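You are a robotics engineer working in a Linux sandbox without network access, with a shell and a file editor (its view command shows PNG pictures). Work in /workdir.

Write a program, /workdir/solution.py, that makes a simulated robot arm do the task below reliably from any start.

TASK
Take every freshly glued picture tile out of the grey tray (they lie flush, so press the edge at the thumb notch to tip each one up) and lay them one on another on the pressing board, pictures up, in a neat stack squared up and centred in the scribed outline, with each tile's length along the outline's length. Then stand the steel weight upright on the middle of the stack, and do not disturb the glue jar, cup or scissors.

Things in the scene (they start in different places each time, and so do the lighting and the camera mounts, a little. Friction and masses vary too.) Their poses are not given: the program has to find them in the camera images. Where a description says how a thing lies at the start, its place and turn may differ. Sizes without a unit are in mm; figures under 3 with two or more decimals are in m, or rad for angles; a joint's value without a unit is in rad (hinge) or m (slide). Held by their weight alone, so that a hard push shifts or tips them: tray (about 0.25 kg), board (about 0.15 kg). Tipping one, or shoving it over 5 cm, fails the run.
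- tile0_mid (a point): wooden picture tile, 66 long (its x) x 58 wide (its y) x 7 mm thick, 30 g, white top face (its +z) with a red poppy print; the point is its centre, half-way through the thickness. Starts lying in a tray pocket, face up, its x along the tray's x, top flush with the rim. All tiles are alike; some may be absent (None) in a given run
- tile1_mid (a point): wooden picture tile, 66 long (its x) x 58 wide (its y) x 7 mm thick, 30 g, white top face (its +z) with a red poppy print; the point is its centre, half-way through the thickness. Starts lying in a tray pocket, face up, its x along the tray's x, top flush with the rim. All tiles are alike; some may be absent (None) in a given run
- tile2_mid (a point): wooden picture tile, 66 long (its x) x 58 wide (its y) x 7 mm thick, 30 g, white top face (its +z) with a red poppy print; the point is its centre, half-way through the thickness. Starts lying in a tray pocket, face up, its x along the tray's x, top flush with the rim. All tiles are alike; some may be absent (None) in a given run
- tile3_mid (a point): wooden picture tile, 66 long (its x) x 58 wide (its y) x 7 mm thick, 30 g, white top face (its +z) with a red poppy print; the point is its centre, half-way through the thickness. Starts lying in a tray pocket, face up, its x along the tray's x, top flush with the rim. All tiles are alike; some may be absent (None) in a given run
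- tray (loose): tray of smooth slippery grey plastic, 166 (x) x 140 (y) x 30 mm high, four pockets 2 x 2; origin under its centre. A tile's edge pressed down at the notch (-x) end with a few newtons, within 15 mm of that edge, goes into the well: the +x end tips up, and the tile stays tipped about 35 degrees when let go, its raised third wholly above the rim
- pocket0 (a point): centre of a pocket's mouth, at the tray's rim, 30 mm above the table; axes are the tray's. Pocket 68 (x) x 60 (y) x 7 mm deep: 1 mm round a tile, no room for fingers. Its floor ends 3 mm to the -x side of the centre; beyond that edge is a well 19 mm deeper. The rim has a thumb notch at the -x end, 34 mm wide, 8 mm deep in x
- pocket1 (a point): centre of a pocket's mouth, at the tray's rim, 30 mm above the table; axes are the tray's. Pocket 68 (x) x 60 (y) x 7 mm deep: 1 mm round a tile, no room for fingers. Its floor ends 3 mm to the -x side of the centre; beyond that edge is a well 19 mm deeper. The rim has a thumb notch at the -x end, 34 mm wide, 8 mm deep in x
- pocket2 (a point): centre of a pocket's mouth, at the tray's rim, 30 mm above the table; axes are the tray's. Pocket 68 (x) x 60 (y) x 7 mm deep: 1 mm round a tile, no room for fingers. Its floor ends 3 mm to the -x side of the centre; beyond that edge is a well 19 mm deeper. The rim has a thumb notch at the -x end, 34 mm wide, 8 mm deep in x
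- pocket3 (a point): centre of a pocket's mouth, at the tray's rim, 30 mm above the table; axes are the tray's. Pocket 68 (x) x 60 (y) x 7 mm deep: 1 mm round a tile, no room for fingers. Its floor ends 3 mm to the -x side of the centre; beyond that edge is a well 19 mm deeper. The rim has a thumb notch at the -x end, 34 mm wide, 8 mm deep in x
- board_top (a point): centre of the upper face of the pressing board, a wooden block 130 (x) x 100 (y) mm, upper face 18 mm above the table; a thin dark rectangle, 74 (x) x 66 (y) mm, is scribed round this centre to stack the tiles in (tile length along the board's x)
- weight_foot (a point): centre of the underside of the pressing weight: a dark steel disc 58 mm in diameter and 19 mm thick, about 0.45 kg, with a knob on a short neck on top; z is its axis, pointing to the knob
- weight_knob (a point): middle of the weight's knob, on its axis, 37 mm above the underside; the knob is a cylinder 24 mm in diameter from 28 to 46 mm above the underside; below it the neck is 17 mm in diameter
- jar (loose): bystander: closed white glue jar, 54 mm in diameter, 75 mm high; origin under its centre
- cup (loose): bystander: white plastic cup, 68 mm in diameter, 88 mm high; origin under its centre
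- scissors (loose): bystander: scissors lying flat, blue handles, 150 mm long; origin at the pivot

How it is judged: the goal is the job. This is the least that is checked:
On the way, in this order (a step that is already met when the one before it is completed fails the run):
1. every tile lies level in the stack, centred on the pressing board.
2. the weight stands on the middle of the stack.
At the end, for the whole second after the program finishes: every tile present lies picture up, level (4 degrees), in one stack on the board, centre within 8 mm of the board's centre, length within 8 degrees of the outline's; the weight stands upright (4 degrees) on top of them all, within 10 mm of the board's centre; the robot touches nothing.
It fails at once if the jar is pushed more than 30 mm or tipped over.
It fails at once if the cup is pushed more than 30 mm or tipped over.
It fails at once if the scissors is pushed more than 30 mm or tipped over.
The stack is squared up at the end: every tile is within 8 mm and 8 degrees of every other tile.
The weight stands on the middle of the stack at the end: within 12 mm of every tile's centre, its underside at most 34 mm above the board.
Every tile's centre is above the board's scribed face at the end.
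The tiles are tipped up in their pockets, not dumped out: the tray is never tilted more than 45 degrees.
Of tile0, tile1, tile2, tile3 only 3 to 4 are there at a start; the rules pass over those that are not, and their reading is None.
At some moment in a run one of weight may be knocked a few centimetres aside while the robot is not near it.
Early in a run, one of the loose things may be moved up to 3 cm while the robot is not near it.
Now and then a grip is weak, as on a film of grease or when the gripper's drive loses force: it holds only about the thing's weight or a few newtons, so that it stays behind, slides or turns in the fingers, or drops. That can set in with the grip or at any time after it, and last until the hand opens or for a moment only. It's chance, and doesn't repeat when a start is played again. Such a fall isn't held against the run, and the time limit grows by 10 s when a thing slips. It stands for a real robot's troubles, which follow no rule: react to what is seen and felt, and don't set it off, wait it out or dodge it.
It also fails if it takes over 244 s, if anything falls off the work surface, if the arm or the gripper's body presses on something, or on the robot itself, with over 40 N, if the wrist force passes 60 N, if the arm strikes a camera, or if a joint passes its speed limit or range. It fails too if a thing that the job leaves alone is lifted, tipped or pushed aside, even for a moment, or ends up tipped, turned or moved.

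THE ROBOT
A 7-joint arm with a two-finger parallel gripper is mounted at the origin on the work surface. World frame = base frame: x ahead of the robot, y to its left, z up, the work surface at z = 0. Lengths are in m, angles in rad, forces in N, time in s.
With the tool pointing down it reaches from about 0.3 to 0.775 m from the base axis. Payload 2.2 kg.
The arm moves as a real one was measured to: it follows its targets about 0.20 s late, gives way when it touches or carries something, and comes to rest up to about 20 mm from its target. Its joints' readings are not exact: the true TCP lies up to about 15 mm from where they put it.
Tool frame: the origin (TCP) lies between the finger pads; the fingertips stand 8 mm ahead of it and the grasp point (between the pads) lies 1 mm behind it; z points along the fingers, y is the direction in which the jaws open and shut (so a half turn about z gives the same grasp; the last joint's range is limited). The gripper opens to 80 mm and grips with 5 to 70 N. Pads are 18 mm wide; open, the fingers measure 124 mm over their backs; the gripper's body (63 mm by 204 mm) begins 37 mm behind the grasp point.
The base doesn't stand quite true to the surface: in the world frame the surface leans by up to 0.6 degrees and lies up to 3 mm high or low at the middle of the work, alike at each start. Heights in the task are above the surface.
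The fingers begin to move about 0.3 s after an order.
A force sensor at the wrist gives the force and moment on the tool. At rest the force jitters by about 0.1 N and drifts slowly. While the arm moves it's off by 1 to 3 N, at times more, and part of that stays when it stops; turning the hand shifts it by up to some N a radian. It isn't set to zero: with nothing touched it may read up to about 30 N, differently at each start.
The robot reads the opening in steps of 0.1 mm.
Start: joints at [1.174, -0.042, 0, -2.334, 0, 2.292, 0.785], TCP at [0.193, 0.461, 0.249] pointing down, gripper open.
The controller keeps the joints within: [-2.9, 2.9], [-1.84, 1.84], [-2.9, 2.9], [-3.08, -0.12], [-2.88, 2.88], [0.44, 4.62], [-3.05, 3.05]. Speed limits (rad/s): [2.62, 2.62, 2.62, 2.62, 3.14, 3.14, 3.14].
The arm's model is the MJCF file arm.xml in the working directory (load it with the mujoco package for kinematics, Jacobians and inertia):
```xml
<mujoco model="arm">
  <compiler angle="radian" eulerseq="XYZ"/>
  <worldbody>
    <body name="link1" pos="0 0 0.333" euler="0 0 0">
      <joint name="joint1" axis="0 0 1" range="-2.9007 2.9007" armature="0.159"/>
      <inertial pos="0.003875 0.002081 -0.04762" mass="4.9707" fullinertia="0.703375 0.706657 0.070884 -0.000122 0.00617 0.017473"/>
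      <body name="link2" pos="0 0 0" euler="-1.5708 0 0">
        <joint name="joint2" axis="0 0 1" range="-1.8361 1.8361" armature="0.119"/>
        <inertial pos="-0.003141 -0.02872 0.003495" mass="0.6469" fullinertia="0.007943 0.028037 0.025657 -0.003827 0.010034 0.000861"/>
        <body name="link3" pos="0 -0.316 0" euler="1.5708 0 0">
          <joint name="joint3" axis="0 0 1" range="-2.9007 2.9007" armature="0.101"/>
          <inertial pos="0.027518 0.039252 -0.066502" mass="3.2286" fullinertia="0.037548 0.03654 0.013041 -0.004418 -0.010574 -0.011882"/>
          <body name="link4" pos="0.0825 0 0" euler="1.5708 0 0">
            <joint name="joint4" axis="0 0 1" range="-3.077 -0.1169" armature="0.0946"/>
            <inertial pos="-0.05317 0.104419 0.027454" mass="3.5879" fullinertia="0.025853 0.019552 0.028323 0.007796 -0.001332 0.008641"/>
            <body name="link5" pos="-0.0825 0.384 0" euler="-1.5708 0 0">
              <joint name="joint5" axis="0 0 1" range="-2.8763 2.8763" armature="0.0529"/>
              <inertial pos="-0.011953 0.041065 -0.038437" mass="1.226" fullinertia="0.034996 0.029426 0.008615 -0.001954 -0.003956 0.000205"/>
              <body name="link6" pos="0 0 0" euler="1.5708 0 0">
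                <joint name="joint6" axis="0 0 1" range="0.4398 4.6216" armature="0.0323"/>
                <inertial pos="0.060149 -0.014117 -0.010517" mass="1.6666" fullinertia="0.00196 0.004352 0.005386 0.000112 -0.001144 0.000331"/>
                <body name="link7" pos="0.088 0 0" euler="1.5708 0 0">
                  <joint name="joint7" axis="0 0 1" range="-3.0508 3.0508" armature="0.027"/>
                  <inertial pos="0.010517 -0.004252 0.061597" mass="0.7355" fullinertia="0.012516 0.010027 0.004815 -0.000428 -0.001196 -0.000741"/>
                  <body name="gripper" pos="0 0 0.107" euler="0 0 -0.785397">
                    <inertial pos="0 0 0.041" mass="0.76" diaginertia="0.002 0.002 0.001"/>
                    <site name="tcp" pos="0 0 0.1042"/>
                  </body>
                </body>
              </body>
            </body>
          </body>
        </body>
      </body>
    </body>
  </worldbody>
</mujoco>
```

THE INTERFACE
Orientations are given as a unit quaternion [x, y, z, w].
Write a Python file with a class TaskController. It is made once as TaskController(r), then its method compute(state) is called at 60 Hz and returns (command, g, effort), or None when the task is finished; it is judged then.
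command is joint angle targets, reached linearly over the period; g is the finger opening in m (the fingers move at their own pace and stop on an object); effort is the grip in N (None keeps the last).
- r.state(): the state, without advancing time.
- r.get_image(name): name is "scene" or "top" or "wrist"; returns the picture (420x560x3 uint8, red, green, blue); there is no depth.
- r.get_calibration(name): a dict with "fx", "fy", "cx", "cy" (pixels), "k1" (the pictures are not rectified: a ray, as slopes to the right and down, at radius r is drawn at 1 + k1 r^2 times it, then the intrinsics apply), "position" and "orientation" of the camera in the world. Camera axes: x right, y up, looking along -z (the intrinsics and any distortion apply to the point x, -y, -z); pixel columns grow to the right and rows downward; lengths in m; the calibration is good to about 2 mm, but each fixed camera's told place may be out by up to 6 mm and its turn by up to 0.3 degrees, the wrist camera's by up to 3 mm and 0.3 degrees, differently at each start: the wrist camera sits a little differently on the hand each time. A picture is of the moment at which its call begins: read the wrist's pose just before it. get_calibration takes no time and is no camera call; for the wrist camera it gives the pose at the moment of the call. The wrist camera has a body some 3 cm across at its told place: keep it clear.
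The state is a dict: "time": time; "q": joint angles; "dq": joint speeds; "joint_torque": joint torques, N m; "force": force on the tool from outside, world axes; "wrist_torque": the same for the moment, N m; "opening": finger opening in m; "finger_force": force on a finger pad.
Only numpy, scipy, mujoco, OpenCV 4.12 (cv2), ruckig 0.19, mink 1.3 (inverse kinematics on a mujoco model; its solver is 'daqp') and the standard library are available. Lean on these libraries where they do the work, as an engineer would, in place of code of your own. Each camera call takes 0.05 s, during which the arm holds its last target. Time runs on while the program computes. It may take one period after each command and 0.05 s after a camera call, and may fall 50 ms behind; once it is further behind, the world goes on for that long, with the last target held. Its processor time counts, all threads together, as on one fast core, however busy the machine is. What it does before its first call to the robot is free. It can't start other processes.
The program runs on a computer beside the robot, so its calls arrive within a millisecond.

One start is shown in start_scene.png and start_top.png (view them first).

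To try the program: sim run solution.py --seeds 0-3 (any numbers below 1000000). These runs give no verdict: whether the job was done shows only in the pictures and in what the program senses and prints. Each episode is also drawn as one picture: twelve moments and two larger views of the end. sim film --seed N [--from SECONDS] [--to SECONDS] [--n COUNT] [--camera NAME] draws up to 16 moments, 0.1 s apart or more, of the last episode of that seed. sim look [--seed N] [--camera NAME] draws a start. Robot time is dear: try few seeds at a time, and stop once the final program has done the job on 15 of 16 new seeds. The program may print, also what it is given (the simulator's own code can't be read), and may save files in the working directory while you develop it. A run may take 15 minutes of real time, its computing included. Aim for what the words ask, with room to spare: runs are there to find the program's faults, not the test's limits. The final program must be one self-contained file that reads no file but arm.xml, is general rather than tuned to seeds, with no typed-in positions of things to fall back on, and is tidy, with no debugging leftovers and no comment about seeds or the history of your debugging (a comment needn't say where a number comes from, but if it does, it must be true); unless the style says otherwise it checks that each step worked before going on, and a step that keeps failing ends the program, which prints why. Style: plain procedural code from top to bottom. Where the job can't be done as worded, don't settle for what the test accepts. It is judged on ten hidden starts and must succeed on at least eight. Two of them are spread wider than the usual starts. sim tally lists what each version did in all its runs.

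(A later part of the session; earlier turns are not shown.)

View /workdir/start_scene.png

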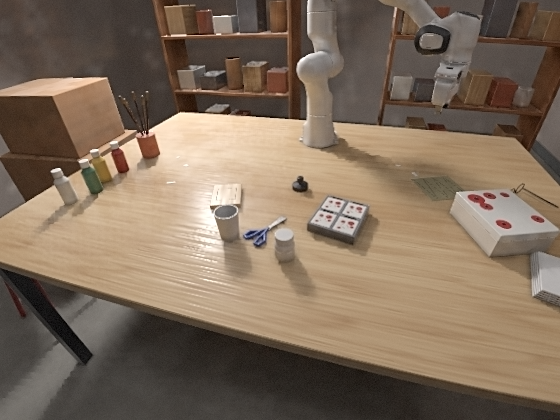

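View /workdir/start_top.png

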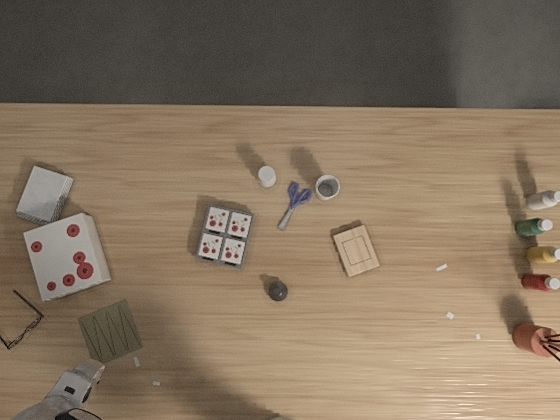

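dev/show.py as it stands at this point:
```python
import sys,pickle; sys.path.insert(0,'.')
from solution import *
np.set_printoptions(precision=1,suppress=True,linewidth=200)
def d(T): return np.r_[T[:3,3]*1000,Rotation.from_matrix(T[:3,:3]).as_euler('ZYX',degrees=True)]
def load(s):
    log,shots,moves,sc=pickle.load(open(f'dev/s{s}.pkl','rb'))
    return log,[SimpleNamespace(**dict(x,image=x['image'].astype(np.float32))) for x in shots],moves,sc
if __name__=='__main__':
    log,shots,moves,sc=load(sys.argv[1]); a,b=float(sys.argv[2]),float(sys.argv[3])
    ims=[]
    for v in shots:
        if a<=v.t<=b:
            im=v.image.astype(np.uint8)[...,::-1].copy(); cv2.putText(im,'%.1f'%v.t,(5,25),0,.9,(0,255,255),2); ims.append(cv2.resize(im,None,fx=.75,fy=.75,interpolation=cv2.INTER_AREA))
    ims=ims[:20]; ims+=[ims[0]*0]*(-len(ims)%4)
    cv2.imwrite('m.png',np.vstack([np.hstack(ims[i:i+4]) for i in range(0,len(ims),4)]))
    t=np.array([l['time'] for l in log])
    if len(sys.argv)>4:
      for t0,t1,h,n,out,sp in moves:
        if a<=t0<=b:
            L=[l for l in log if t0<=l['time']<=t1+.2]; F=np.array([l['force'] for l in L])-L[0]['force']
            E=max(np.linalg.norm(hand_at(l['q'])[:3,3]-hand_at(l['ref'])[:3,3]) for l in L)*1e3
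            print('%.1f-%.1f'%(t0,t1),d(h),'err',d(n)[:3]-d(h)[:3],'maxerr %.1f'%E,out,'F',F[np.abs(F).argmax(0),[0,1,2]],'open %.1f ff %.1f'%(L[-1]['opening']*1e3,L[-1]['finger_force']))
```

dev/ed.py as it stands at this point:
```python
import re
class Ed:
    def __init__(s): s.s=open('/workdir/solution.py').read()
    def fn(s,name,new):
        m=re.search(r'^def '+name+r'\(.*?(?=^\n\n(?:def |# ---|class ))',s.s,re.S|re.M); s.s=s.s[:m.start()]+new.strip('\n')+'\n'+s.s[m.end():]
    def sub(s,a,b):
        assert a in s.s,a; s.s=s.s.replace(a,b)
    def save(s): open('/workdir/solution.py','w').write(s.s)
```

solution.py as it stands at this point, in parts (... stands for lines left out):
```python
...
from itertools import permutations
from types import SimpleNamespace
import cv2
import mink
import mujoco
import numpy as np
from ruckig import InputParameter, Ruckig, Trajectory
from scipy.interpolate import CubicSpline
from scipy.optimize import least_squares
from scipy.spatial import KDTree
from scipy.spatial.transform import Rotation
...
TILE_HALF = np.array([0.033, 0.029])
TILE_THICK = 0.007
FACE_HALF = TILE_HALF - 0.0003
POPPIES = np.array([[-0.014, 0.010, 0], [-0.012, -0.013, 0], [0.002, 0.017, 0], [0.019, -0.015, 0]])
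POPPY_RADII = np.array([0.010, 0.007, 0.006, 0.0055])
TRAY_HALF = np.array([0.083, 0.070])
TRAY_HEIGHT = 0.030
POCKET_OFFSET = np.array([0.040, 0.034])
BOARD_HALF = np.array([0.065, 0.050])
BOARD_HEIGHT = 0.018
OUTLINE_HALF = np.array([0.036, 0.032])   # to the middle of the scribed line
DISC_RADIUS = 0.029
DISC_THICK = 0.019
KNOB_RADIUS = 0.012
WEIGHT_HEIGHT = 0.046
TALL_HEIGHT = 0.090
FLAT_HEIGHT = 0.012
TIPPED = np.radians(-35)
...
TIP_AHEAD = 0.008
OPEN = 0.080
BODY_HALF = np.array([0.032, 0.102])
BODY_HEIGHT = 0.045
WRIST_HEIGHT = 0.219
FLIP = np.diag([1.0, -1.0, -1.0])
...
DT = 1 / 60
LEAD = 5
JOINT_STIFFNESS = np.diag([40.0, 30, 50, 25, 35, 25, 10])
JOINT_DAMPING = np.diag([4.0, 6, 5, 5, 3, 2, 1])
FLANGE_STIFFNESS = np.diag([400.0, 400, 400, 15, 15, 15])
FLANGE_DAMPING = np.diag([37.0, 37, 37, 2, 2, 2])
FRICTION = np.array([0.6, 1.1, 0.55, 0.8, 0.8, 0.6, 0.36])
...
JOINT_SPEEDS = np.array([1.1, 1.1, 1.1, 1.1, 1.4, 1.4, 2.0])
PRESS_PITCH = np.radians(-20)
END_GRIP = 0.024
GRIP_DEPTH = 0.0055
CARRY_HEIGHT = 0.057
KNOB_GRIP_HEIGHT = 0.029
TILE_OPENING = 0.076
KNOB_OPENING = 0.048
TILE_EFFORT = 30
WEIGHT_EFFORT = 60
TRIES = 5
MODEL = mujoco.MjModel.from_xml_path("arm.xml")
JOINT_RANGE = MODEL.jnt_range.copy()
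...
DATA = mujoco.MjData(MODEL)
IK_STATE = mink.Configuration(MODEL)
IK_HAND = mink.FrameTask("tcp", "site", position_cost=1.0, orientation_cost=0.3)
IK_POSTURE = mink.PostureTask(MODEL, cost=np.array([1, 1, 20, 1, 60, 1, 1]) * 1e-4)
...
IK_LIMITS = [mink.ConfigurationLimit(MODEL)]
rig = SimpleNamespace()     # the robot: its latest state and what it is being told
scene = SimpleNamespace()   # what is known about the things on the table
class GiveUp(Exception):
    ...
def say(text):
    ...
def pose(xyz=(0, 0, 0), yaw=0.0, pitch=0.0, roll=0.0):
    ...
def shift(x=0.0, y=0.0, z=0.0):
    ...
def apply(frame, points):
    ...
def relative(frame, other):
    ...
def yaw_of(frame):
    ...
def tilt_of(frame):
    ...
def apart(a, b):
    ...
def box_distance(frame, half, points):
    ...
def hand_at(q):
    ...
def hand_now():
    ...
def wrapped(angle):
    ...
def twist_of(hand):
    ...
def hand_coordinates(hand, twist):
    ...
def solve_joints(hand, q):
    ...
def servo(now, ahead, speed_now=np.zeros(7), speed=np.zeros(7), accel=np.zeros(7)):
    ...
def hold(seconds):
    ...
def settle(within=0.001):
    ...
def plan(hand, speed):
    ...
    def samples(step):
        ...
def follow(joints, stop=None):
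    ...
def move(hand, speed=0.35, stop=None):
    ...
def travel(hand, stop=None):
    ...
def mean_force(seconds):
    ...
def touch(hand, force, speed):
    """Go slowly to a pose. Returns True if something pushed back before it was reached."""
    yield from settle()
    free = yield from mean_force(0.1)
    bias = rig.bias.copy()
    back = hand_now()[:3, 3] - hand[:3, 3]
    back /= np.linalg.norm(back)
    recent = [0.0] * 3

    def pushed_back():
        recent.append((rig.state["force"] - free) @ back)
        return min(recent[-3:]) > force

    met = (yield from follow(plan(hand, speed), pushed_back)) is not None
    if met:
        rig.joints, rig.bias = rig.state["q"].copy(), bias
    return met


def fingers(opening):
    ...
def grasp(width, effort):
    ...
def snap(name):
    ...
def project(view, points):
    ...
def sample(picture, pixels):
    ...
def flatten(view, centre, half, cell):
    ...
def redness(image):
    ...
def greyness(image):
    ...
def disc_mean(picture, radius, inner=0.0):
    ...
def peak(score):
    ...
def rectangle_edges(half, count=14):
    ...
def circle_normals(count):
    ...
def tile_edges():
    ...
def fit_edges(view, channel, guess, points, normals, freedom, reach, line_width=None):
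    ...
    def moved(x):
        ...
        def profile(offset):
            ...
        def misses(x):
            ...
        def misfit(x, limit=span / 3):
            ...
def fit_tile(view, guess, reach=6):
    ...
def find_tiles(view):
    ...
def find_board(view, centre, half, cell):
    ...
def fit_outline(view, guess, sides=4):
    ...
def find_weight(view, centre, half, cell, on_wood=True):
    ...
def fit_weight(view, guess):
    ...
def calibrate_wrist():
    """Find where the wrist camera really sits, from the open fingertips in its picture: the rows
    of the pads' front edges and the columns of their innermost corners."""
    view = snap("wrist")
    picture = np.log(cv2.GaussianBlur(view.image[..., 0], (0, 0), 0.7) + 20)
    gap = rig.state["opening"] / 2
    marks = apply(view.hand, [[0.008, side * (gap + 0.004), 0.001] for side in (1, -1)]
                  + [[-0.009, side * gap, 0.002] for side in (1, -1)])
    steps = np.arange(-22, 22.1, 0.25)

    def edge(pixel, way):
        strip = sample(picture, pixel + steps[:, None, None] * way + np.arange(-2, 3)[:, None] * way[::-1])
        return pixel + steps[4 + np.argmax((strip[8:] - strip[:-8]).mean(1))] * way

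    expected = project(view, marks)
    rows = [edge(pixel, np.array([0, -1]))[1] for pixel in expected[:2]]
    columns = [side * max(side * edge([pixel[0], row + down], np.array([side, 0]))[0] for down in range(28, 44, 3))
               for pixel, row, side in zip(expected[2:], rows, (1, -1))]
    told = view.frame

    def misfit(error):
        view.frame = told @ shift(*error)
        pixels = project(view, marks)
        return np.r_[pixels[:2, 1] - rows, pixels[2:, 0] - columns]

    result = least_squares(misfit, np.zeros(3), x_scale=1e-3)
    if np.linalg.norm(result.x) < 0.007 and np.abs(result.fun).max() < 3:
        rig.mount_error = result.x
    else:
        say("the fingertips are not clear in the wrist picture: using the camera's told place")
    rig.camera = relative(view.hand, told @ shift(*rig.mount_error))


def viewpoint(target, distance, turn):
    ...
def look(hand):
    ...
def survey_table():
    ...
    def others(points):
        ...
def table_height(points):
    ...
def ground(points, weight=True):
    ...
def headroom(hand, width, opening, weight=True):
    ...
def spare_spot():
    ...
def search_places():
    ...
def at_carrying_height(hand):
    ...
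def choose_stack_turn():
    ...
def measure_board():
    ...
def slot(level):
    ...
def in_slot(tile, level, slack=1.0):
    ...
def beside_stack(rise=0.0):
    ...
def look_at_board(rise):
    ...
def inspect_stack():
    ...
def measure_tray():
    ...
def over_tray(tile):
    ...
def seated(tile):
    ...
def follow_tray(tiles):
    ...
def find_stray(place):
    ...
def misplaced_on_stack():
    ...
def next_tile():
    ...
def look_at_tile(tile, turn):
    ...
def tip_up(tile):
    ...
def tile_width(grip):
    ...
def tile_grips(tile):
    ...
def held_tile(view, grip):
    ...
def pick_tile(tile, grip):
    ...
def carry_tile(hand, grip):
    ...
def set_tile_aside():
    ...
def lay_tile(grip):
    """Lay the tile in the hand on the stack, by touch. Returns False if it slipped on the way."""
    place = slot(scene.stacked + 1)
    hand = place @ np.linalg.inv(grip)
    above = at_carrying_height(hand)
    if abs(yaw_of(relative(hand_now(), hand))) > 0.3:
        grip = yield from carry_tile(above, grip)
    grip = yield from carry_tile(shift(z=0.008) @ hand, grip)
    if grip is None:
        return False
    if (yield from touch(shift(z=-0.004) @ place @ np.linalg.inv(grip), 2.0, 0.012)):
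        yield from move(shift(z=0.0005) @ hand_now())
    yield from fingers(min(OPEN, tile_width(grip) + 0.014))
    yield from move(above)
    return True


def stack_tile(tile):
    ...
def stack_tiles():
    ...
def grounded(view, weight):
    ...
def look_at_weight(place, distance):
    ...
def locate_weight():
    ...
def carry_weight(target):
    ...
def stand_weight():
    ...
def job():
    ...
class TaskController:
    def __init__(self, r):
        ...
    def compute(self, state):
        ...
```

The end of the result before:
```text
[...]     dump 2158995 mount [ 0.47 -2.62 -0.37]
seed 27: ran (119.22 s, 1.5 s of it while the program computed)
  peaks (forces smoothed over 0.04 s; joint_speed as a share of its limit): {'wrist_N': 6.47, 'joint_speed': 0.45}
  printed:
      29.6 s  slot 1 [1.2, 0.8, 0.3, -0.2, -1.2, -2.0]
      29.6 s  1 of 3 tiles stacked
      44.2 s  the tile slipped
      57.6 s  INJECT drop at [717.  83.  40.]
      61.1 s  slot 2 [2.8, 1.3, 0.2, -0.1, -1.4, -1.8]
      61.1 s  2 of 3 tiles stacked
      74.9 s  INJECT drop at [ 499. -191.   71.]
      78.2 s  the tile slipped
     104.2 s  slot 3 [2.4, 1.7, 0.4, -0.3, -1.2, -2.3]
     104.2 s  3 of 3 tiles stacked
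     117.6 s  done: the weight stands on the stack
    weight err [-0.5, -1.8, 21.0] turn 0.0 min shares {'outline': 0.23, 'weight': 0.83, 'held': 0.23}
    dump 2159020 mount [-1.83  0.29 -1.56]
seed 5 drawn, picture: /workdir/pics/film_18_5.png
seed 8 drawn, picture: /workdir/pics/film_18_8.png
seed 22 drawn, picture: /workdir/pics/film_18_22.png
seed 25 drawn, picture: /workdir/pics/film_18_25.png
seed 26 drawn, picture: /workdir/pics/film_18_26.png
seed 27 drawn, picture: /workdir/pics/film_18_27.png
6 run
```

```bash
cd /workdir; python - <<'E'
import sys; sys.path.insert(0,'dev')
from show import *
ims=[]
for s,a,b in ((22,40,46.3),(26,62,69.6),(27,38,44.3),(5,185,191.6),(5,112,137),):
    log,shots,moves,sc=load(s)
    print(s,[(round(l['time'],1),round(l['opening']*1e3,1),round(l['finger_force'],1)) for i,l in enumerate(log) if a<l['time']<b and abs(l['finger_force']-log[i-3]['finger_force'])>3 and i%3==0])
    print([(n[0],n[3],float(n[4])) for n in sc['notes'] if a<n[0]<b and n[1]=='held'])
    S=[v for v in shots if a<v.t<b+2][-4 if s!=5 or a>150 else -12:]
    for v in S:
        im=v.image.astype(np.uint8)[...,::-1].copy(); cv2.putText(im,'%d %.1f'%(s,v.t),(5,25),0,.9,(0,255,255),2); ims.append(cv2.resize(im,None,fx=.75,fy=.75,interpolation=cv2.INTER_AREA))
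    ims+=[ims[0]*0]*(-len(ims)%4)
cv2.imwrite('m2.png',np.vstack([np.hstack(ims[i:i+4]) for i in range(0,len(ims),4)]))
E
python dev/show.py 5 128 150 m
```

View /workdir/m2.png

```text
22 [(43.0, 57.5, 30.0), (43.8, 57.5, 22.5), (43.9, 57.9, 4.1)]
[(44.2333, [-8.5, -1.3, -10.2, 0.0, -4.0, -0.0], 0.1)]
26 [(68.1, 57.8, 3.8), (68.2, 60.8, 0.0)]
[]
27 [(41.0, 57.5, 30.0), (41.2, 57.8, 9.5), (41.3, 57.9, 3.4)]
[(42.0167, [-11.6, -1.7, -12.5, 0.0, -3.8, 0.0], 0.44)]
5 [(186.6, 23.1, 60.1), (186.8, 23.2, 33.7), (186.8, 23.6, 13.9), (187.2, 16.1, 0.0)]
[]
5 [(127.0, 57.5, 30.0), (130.0, 57.4, 24.3), (130.1, 57.5, 20.3), (135.1, 58.9, 1.5)]
[(129.6, [0.6, 0.1, -2.3, 0.1, 1.0, 0.1], 0.81), (132.1, [0.2, -0.1, -0.2, 0.1, 0.5, 0.0], 0.76), (133.2, [0.1, 0.0, 0.1, 0.1, 0.0, 0.0], 0.78)]
128.0-129.6 [ 448.  -362.6   62.     1.2    0.     0. ] err [0.9 1.3 1. ] maxerr 3.3 False F [ 1.8 -0.9  0.7] open 57.4 ff 30.0
129.6-132.1 [574.1 191.2  59.9 -20.   -0.   -0. ] err [ 0.3  0.8 -0.3] maxerr 2.0 False F [-1.4  2.2 -1.5] open 57.5 ff 19.8
132.1-132.1 [574.1 191.2  59.9 -20.   -0.   -0. ] err [ 0.3  0.8 -0.3] maxerr 1.0 False F [-0.2  0.4 -0.2] open 57.5 ff 19.8
132.1-133.2 [621.9 143.8  53.6 -20.2  -1.5  -0.1] err [ 0.4 -0.6 -0.3] maxerr 1.0 False F [-1.2  1.4  0.5] open 57.5 ff 19.8
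133.2-134.7 [621.8 143.8  41.5 -20.3  -1.6  -0.2] err [0.5 0.3 1.1] maxerr 1.6 touch False F [-0.4  0.5  3.7] open 57.8 ff 19.8
135.2-135.9 [621.9 143.8  59.9 -20.2   0.    0. ] err [ 0.2 -0.4 -2.2] maxerr 4.6 False F [-0.9 -1.  -2.8] open 72.3 ff 0.0
135.9-136.9 [574.1 191.2  59.9 -20.1  -0.   -0. ] err [-0.7  0.4  0.4] maxerr 2.2 False F [1.1 1.3 0.9] open 72.3 ff 0.0
136.9-137.2 [574.1 191.2  59.9 -20.1  -0.   -0. ] err [-0.7  0.4  0.4] maxerr 0.9 False F [0.3 0.3 0.4] open 72.3 ff 0.0
137.2-138.2 [563.2 153.8 108.5 -19.   -1.3  -1.4] err [-0.5 -0.   0.8] maxerr 1.5 False F [-0.6  1.2 -0.8] open 74.0 ff 0.0
138.2-139.2 [598.3 147.2  61.  -18.9  -1.1  -1.5] err [ 0.7 -0.3 -1.1] maxerr 2.5 False F [ 1.  -0.6  1.1] open 74.0 ff 0.0
139.2-141.1 [598.5 146.7  45.  -18.9  -1.1  -1.5] err [ 0.   0.1 -0.2] maxerr 1.5 touch False F [ 0.5 -0.4 -0.8] open 74.0 ff 0.0
141.7-142.7 [598.7 146.6  81.  -18.9  -1.1  -1.5] err [-0.2 -0.3  0.5] maxerr 1.8 False F [-0.8 -0.7 -1.5] open 57.4 ff 30.0
142.7-143.4 [598.6 146.3  59.9 -19.    0.    0. ] err [-0.2 -0.4 -0.2] maxerr 1.9 False F [ 0.8 -0.5  1.1] open 57.4 ff 30.0
143.4-144.4 [574.1 191.2  59.9 -20.1  -0.   -0. ] err [-0.4  0.6  0.3] maxerr 2.3 False F [ 0.7 -1.1  0.4] open 57.4 ff 30.0
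144.4-144.4 [574.1 191.2  59.9 -20.1  -0.   -0. ] err [-0.4  0.6  0.3] maxerr 0.8 False F [-0.3  0.5  0.3] open 57.4 ff 30.0
144.4-145.4 [574.1 191.1 109.9 -20.1  -5.7  -0. ] err [-0.5  0.4  0.6] maxerr 1.2 False F [-1.2  0.7 -1.1] open 57.4 ff 30.0
145.4-146.4 [573.6 191.5 109.9 -20.1   0.    0. ] err [ 0.5 -0.4  0.3] maxerr 1.2 False F [ 1.   0.7 -0.6] open 57.4 ff 30.0
146.4-147.6 [460.  220.  109.9  25.6  14.3   0. ] err [-0.4 -0.4  1.1] maxerr 2.4 False F [-1.7  1.9 -2.1] open 57.4 ff 30.0
147.6-148.4 [460.  220.   72.9  25.6  14.3   0. ] err [ 0.1 -0.2 -0.6] maxerr 1.5 False F [-0.5 -0.5  1.3] open 57.4 ff 30.0
148.4-150.8 [469.  224.3   8.9  25.6  14.3   0. ] err [-0.3 -0.   2.4] maxerr 1.3 touch True F [-1.4 -0.5  4.5] open 57.4 ff 30.0
```

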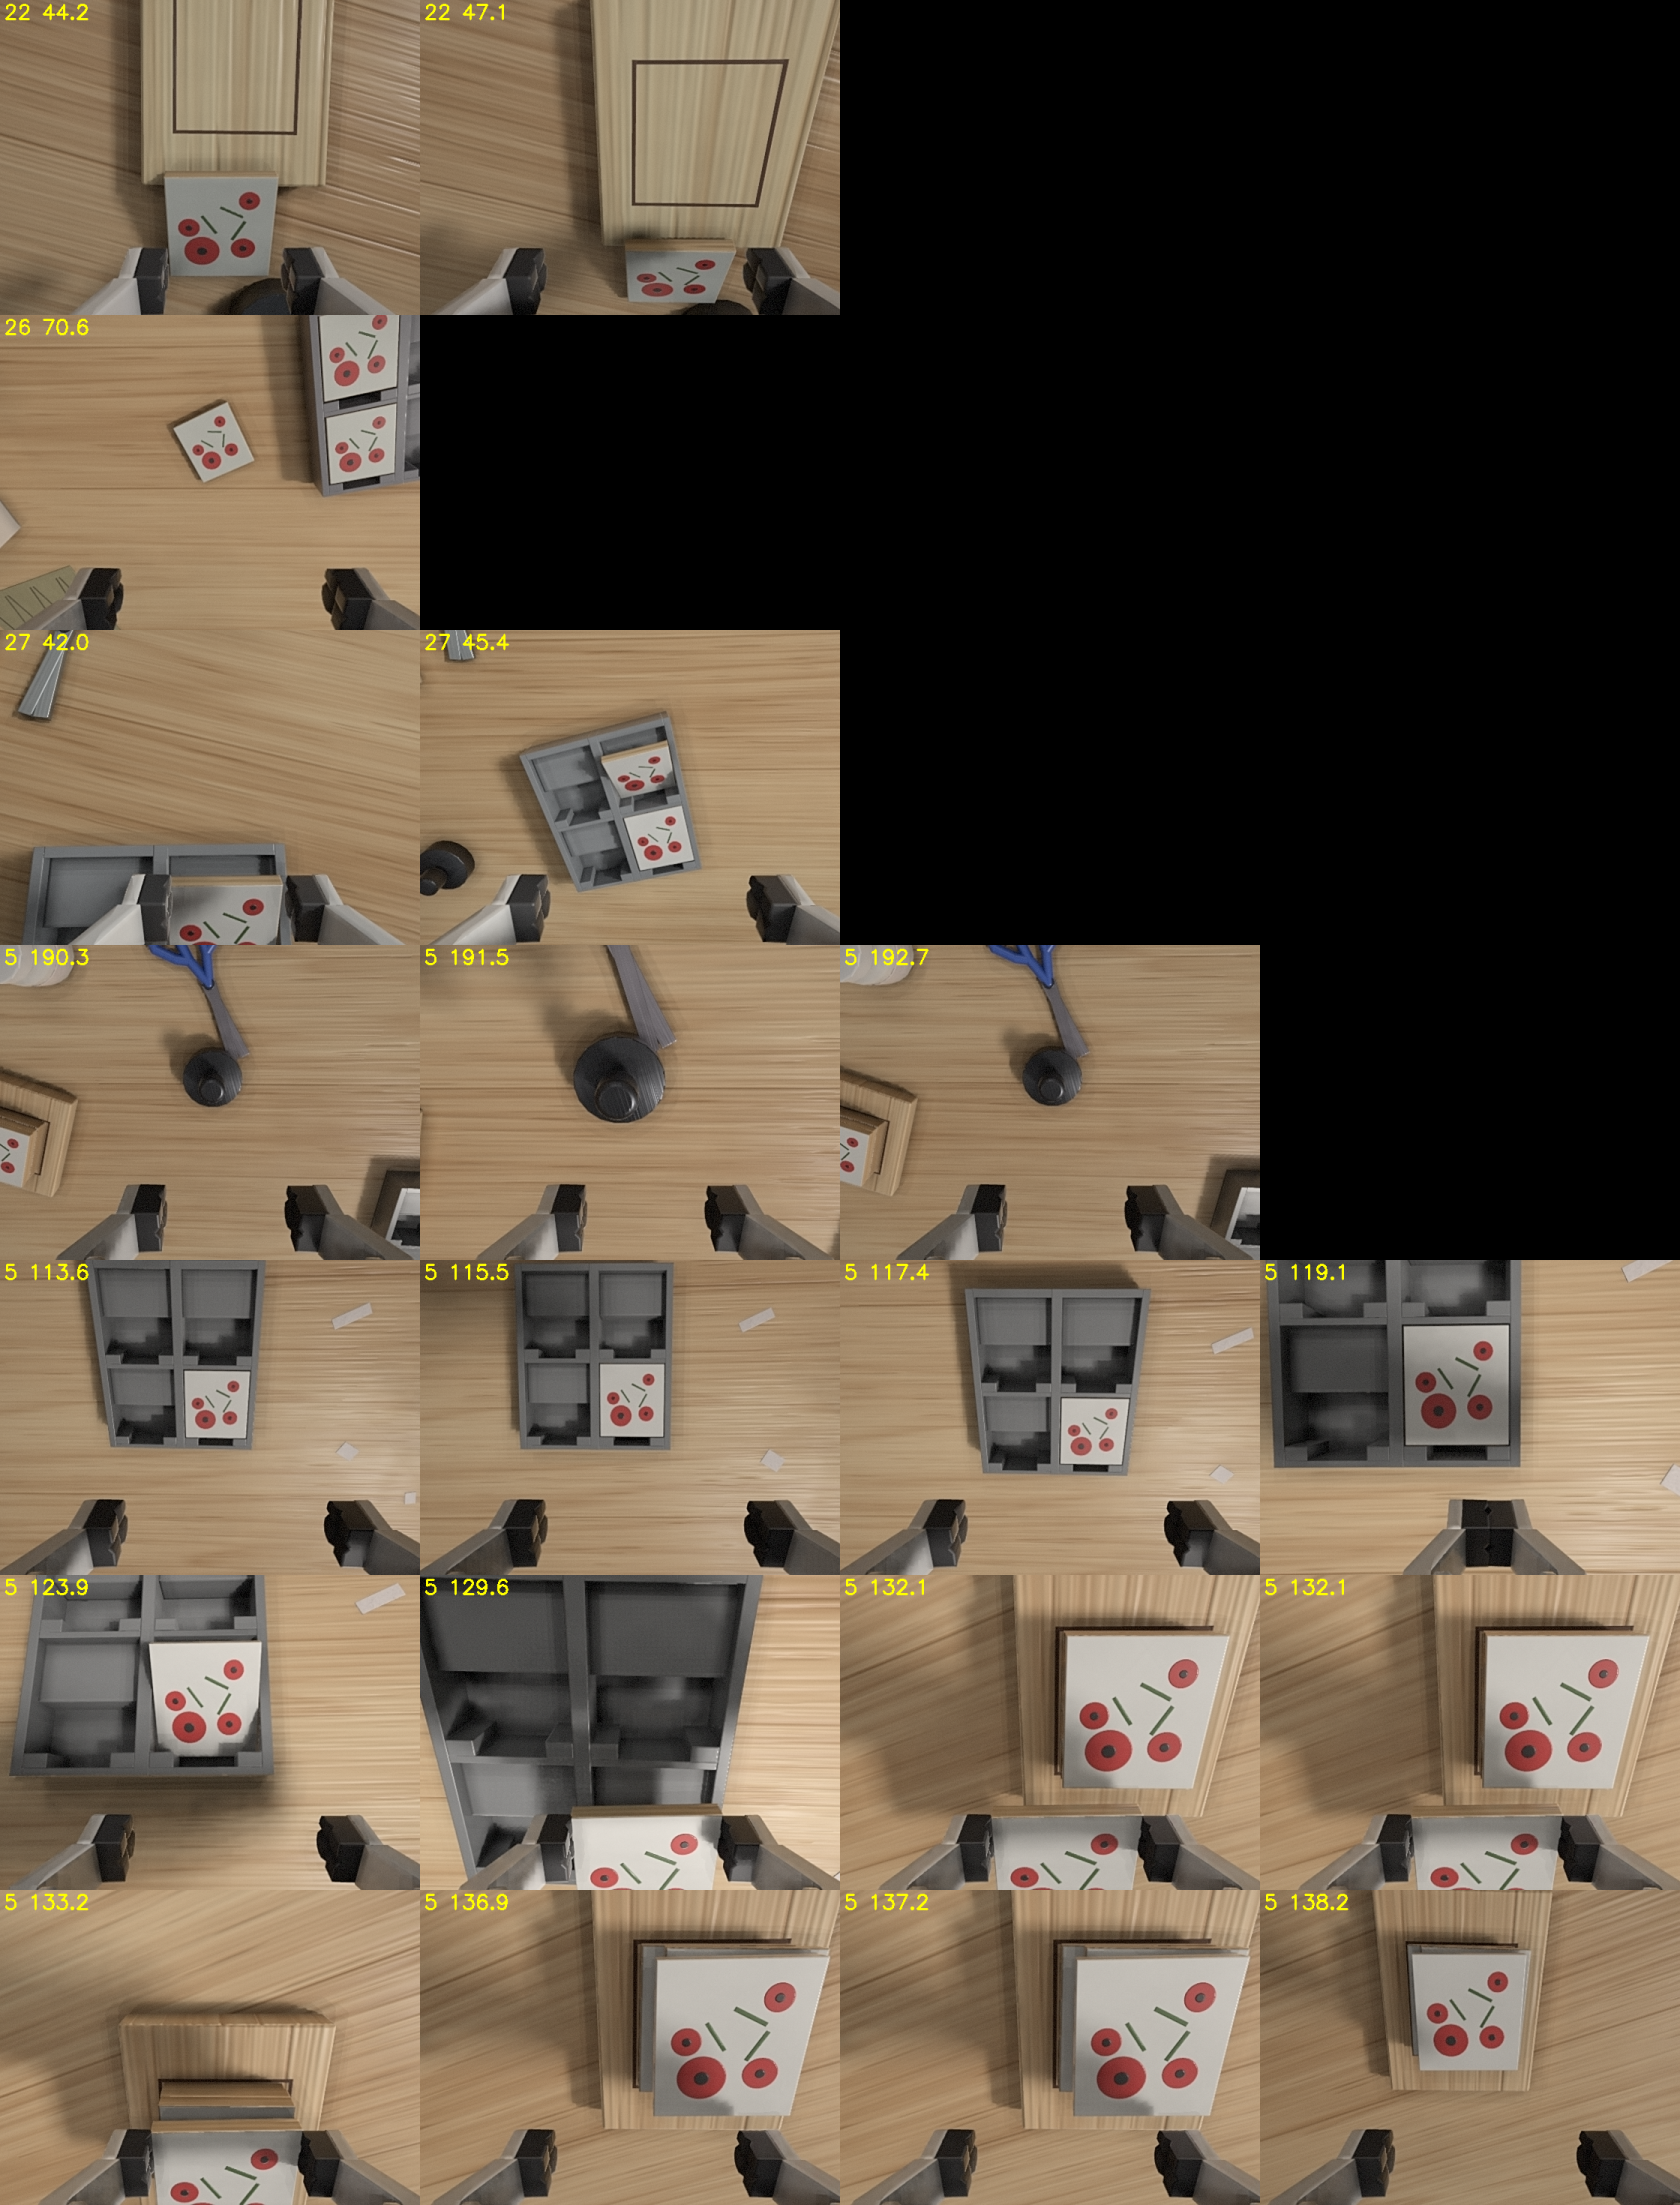

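```bash
cd /workdir; python - <<'E'
import sys,re; sys.path.insert(0,'dev')
from ed import Ed
e=Ed()
e.sub('''    if (yield from touch(shift(z=-0.004) @ place @ np.linalg.inv(grip), 2.0, 0.012)):
        yield from move(shift(z=0.0005) @ hand_now())
''','''    yield from touch(shift(z=-0.002) @ place @ np.linalg.inv(grip), 2.0, 0.012)
    # Ease off first: fingertips that rest on the tile below would drag it as they open.
    yield from move(shift(z=0.0012) @ hand_now())
''')
e.sub('''    if met:
        rig.joints, rig.bias = rig.state["q"].copy(), bias
''','''    if met or np.mean(recent[-6:]) > force / 2:
        rig.joints, rig.bias = rig.state["q"].copy(), bias
''')
e.sub("[0.008, side * (gap + 0.004), 0.001]","[0.0075, side * (gap + 0.004), 0.001]")
e.sub("[-0.009, side * gap, 0.002]","[-0.0095, side * gap, 0.002]")
e.save()
E
for s in $(seq 41 140); do sim look --seed $s --camera top | sed 's/picture: //' | xargs -I{} mv {} dev/top_$s.png; done
cat > dev/t2.py <<'E'
import sys; sys.path.insert(0,'dev')
from show import *
import solution as S
v=load(21)[1][0]; S.snap=lambda n:v; ims=[]; rows=[]
for s in range(41,141):
    im=cv2.imread(f'dev/top_{s}.png'); v.image=im[...,::-1].astype(np.float32); survey_table(); choose_stack_turn()
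    img,grid=flatten(v,scene.tray[:3,3],(.12,.12),.002); g=(greyness(img)>.5)|(redness(img)>.25)
    g=cv2.morphologyEx(g.astype(np.uint8),cv2.MORPH_OPEN,np.ones((31,31))); (c,r),_,a=cv2.minAreaRect(cv2.findNonZero(g)); yaw=np.radians((-a+45)%90-45)
    tray=pose(grid[int(r),int(c)],yaw); tall=np.c_[scene.tall,np.zeros(len(scene.tall))]
    cl=box_distance(tray,[.045,.136],tall).min(); cb=box_distance(scene.board@scene.stack_turn@shift(.024),BODY_HALF,tall).min()
    rows.append([s,*d(tray)[[0,1,3]],*d(scene.board)[[0,1,3]],*d(scene.weight)[:2],cl*1e3,cb*1e3,d(scene.stack_turn)[3],len(tall)])
    for p in project(v,tall[:-1]+[0,0,.08]).astype(int): im[p[1],p[0]]=(255,0,0)
    for T,h in((tray,TRAY_HALF),(scene.board,BOARD_HALF),(scene.weight,[.03,.03])):
        cv2.polylines(im,[project(v,apply(T,np.array([[1,1,0],[1,-1,0],[-1,-1,0],[-1,1,0]])*[*h,0])).round().astype(np.int32)],True,(0,255,0))
    cv2.putText(im,str(s),(130,140),0,.7,(0,0,0),2); ims.append(cv2.resize(im[120:330,125:435],None,fx=.64,fy=.64,interpolation=cv2.INTER_AREA))
cv2.imwrite('m2.png',np.vstack([np.hstack(ims[i*10:i*10+10]) for i in range(10)]))
R=np.array(rows); print(R.min(0),R.max(0),sep='\n'); print(R[np.argsort(R[:,9])[:5]]); print(R[np.argsort(R[:,10])[:6]]); print((R[:,11]!=0).sum()); print(R[np.argsort(np.hypot(R[:,1],R[:,2]))[:4]])
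E
python dev/t2.py
```

View /workdir/m2.png

```text
Traceback (most recent call last):
  File "/workdir/dev/t2.py", line 8, in <module>
    g=cv2.morphologyEx(g.astype(np.uint8),cv2.MORPH_OPEN,np.ones((31,31))); (c,r),_,a=cv2.minAreaRect(cv2.findNonZero(g)); yaw=np.radians((-a+45)%90-45)
                                                                                      ~~~~~~~~~~~~~~~^^^^^^^^^^^^^^^^^^^^
cv2.error: OpenCV(4.12.0) /io/opencv/modules/imgproc/src/convhull.cpp:143: error: (-215:Assertion failed) total >= 0 && (depth == CV_32F || depth == CV_32S) in function 'convexHull'
```

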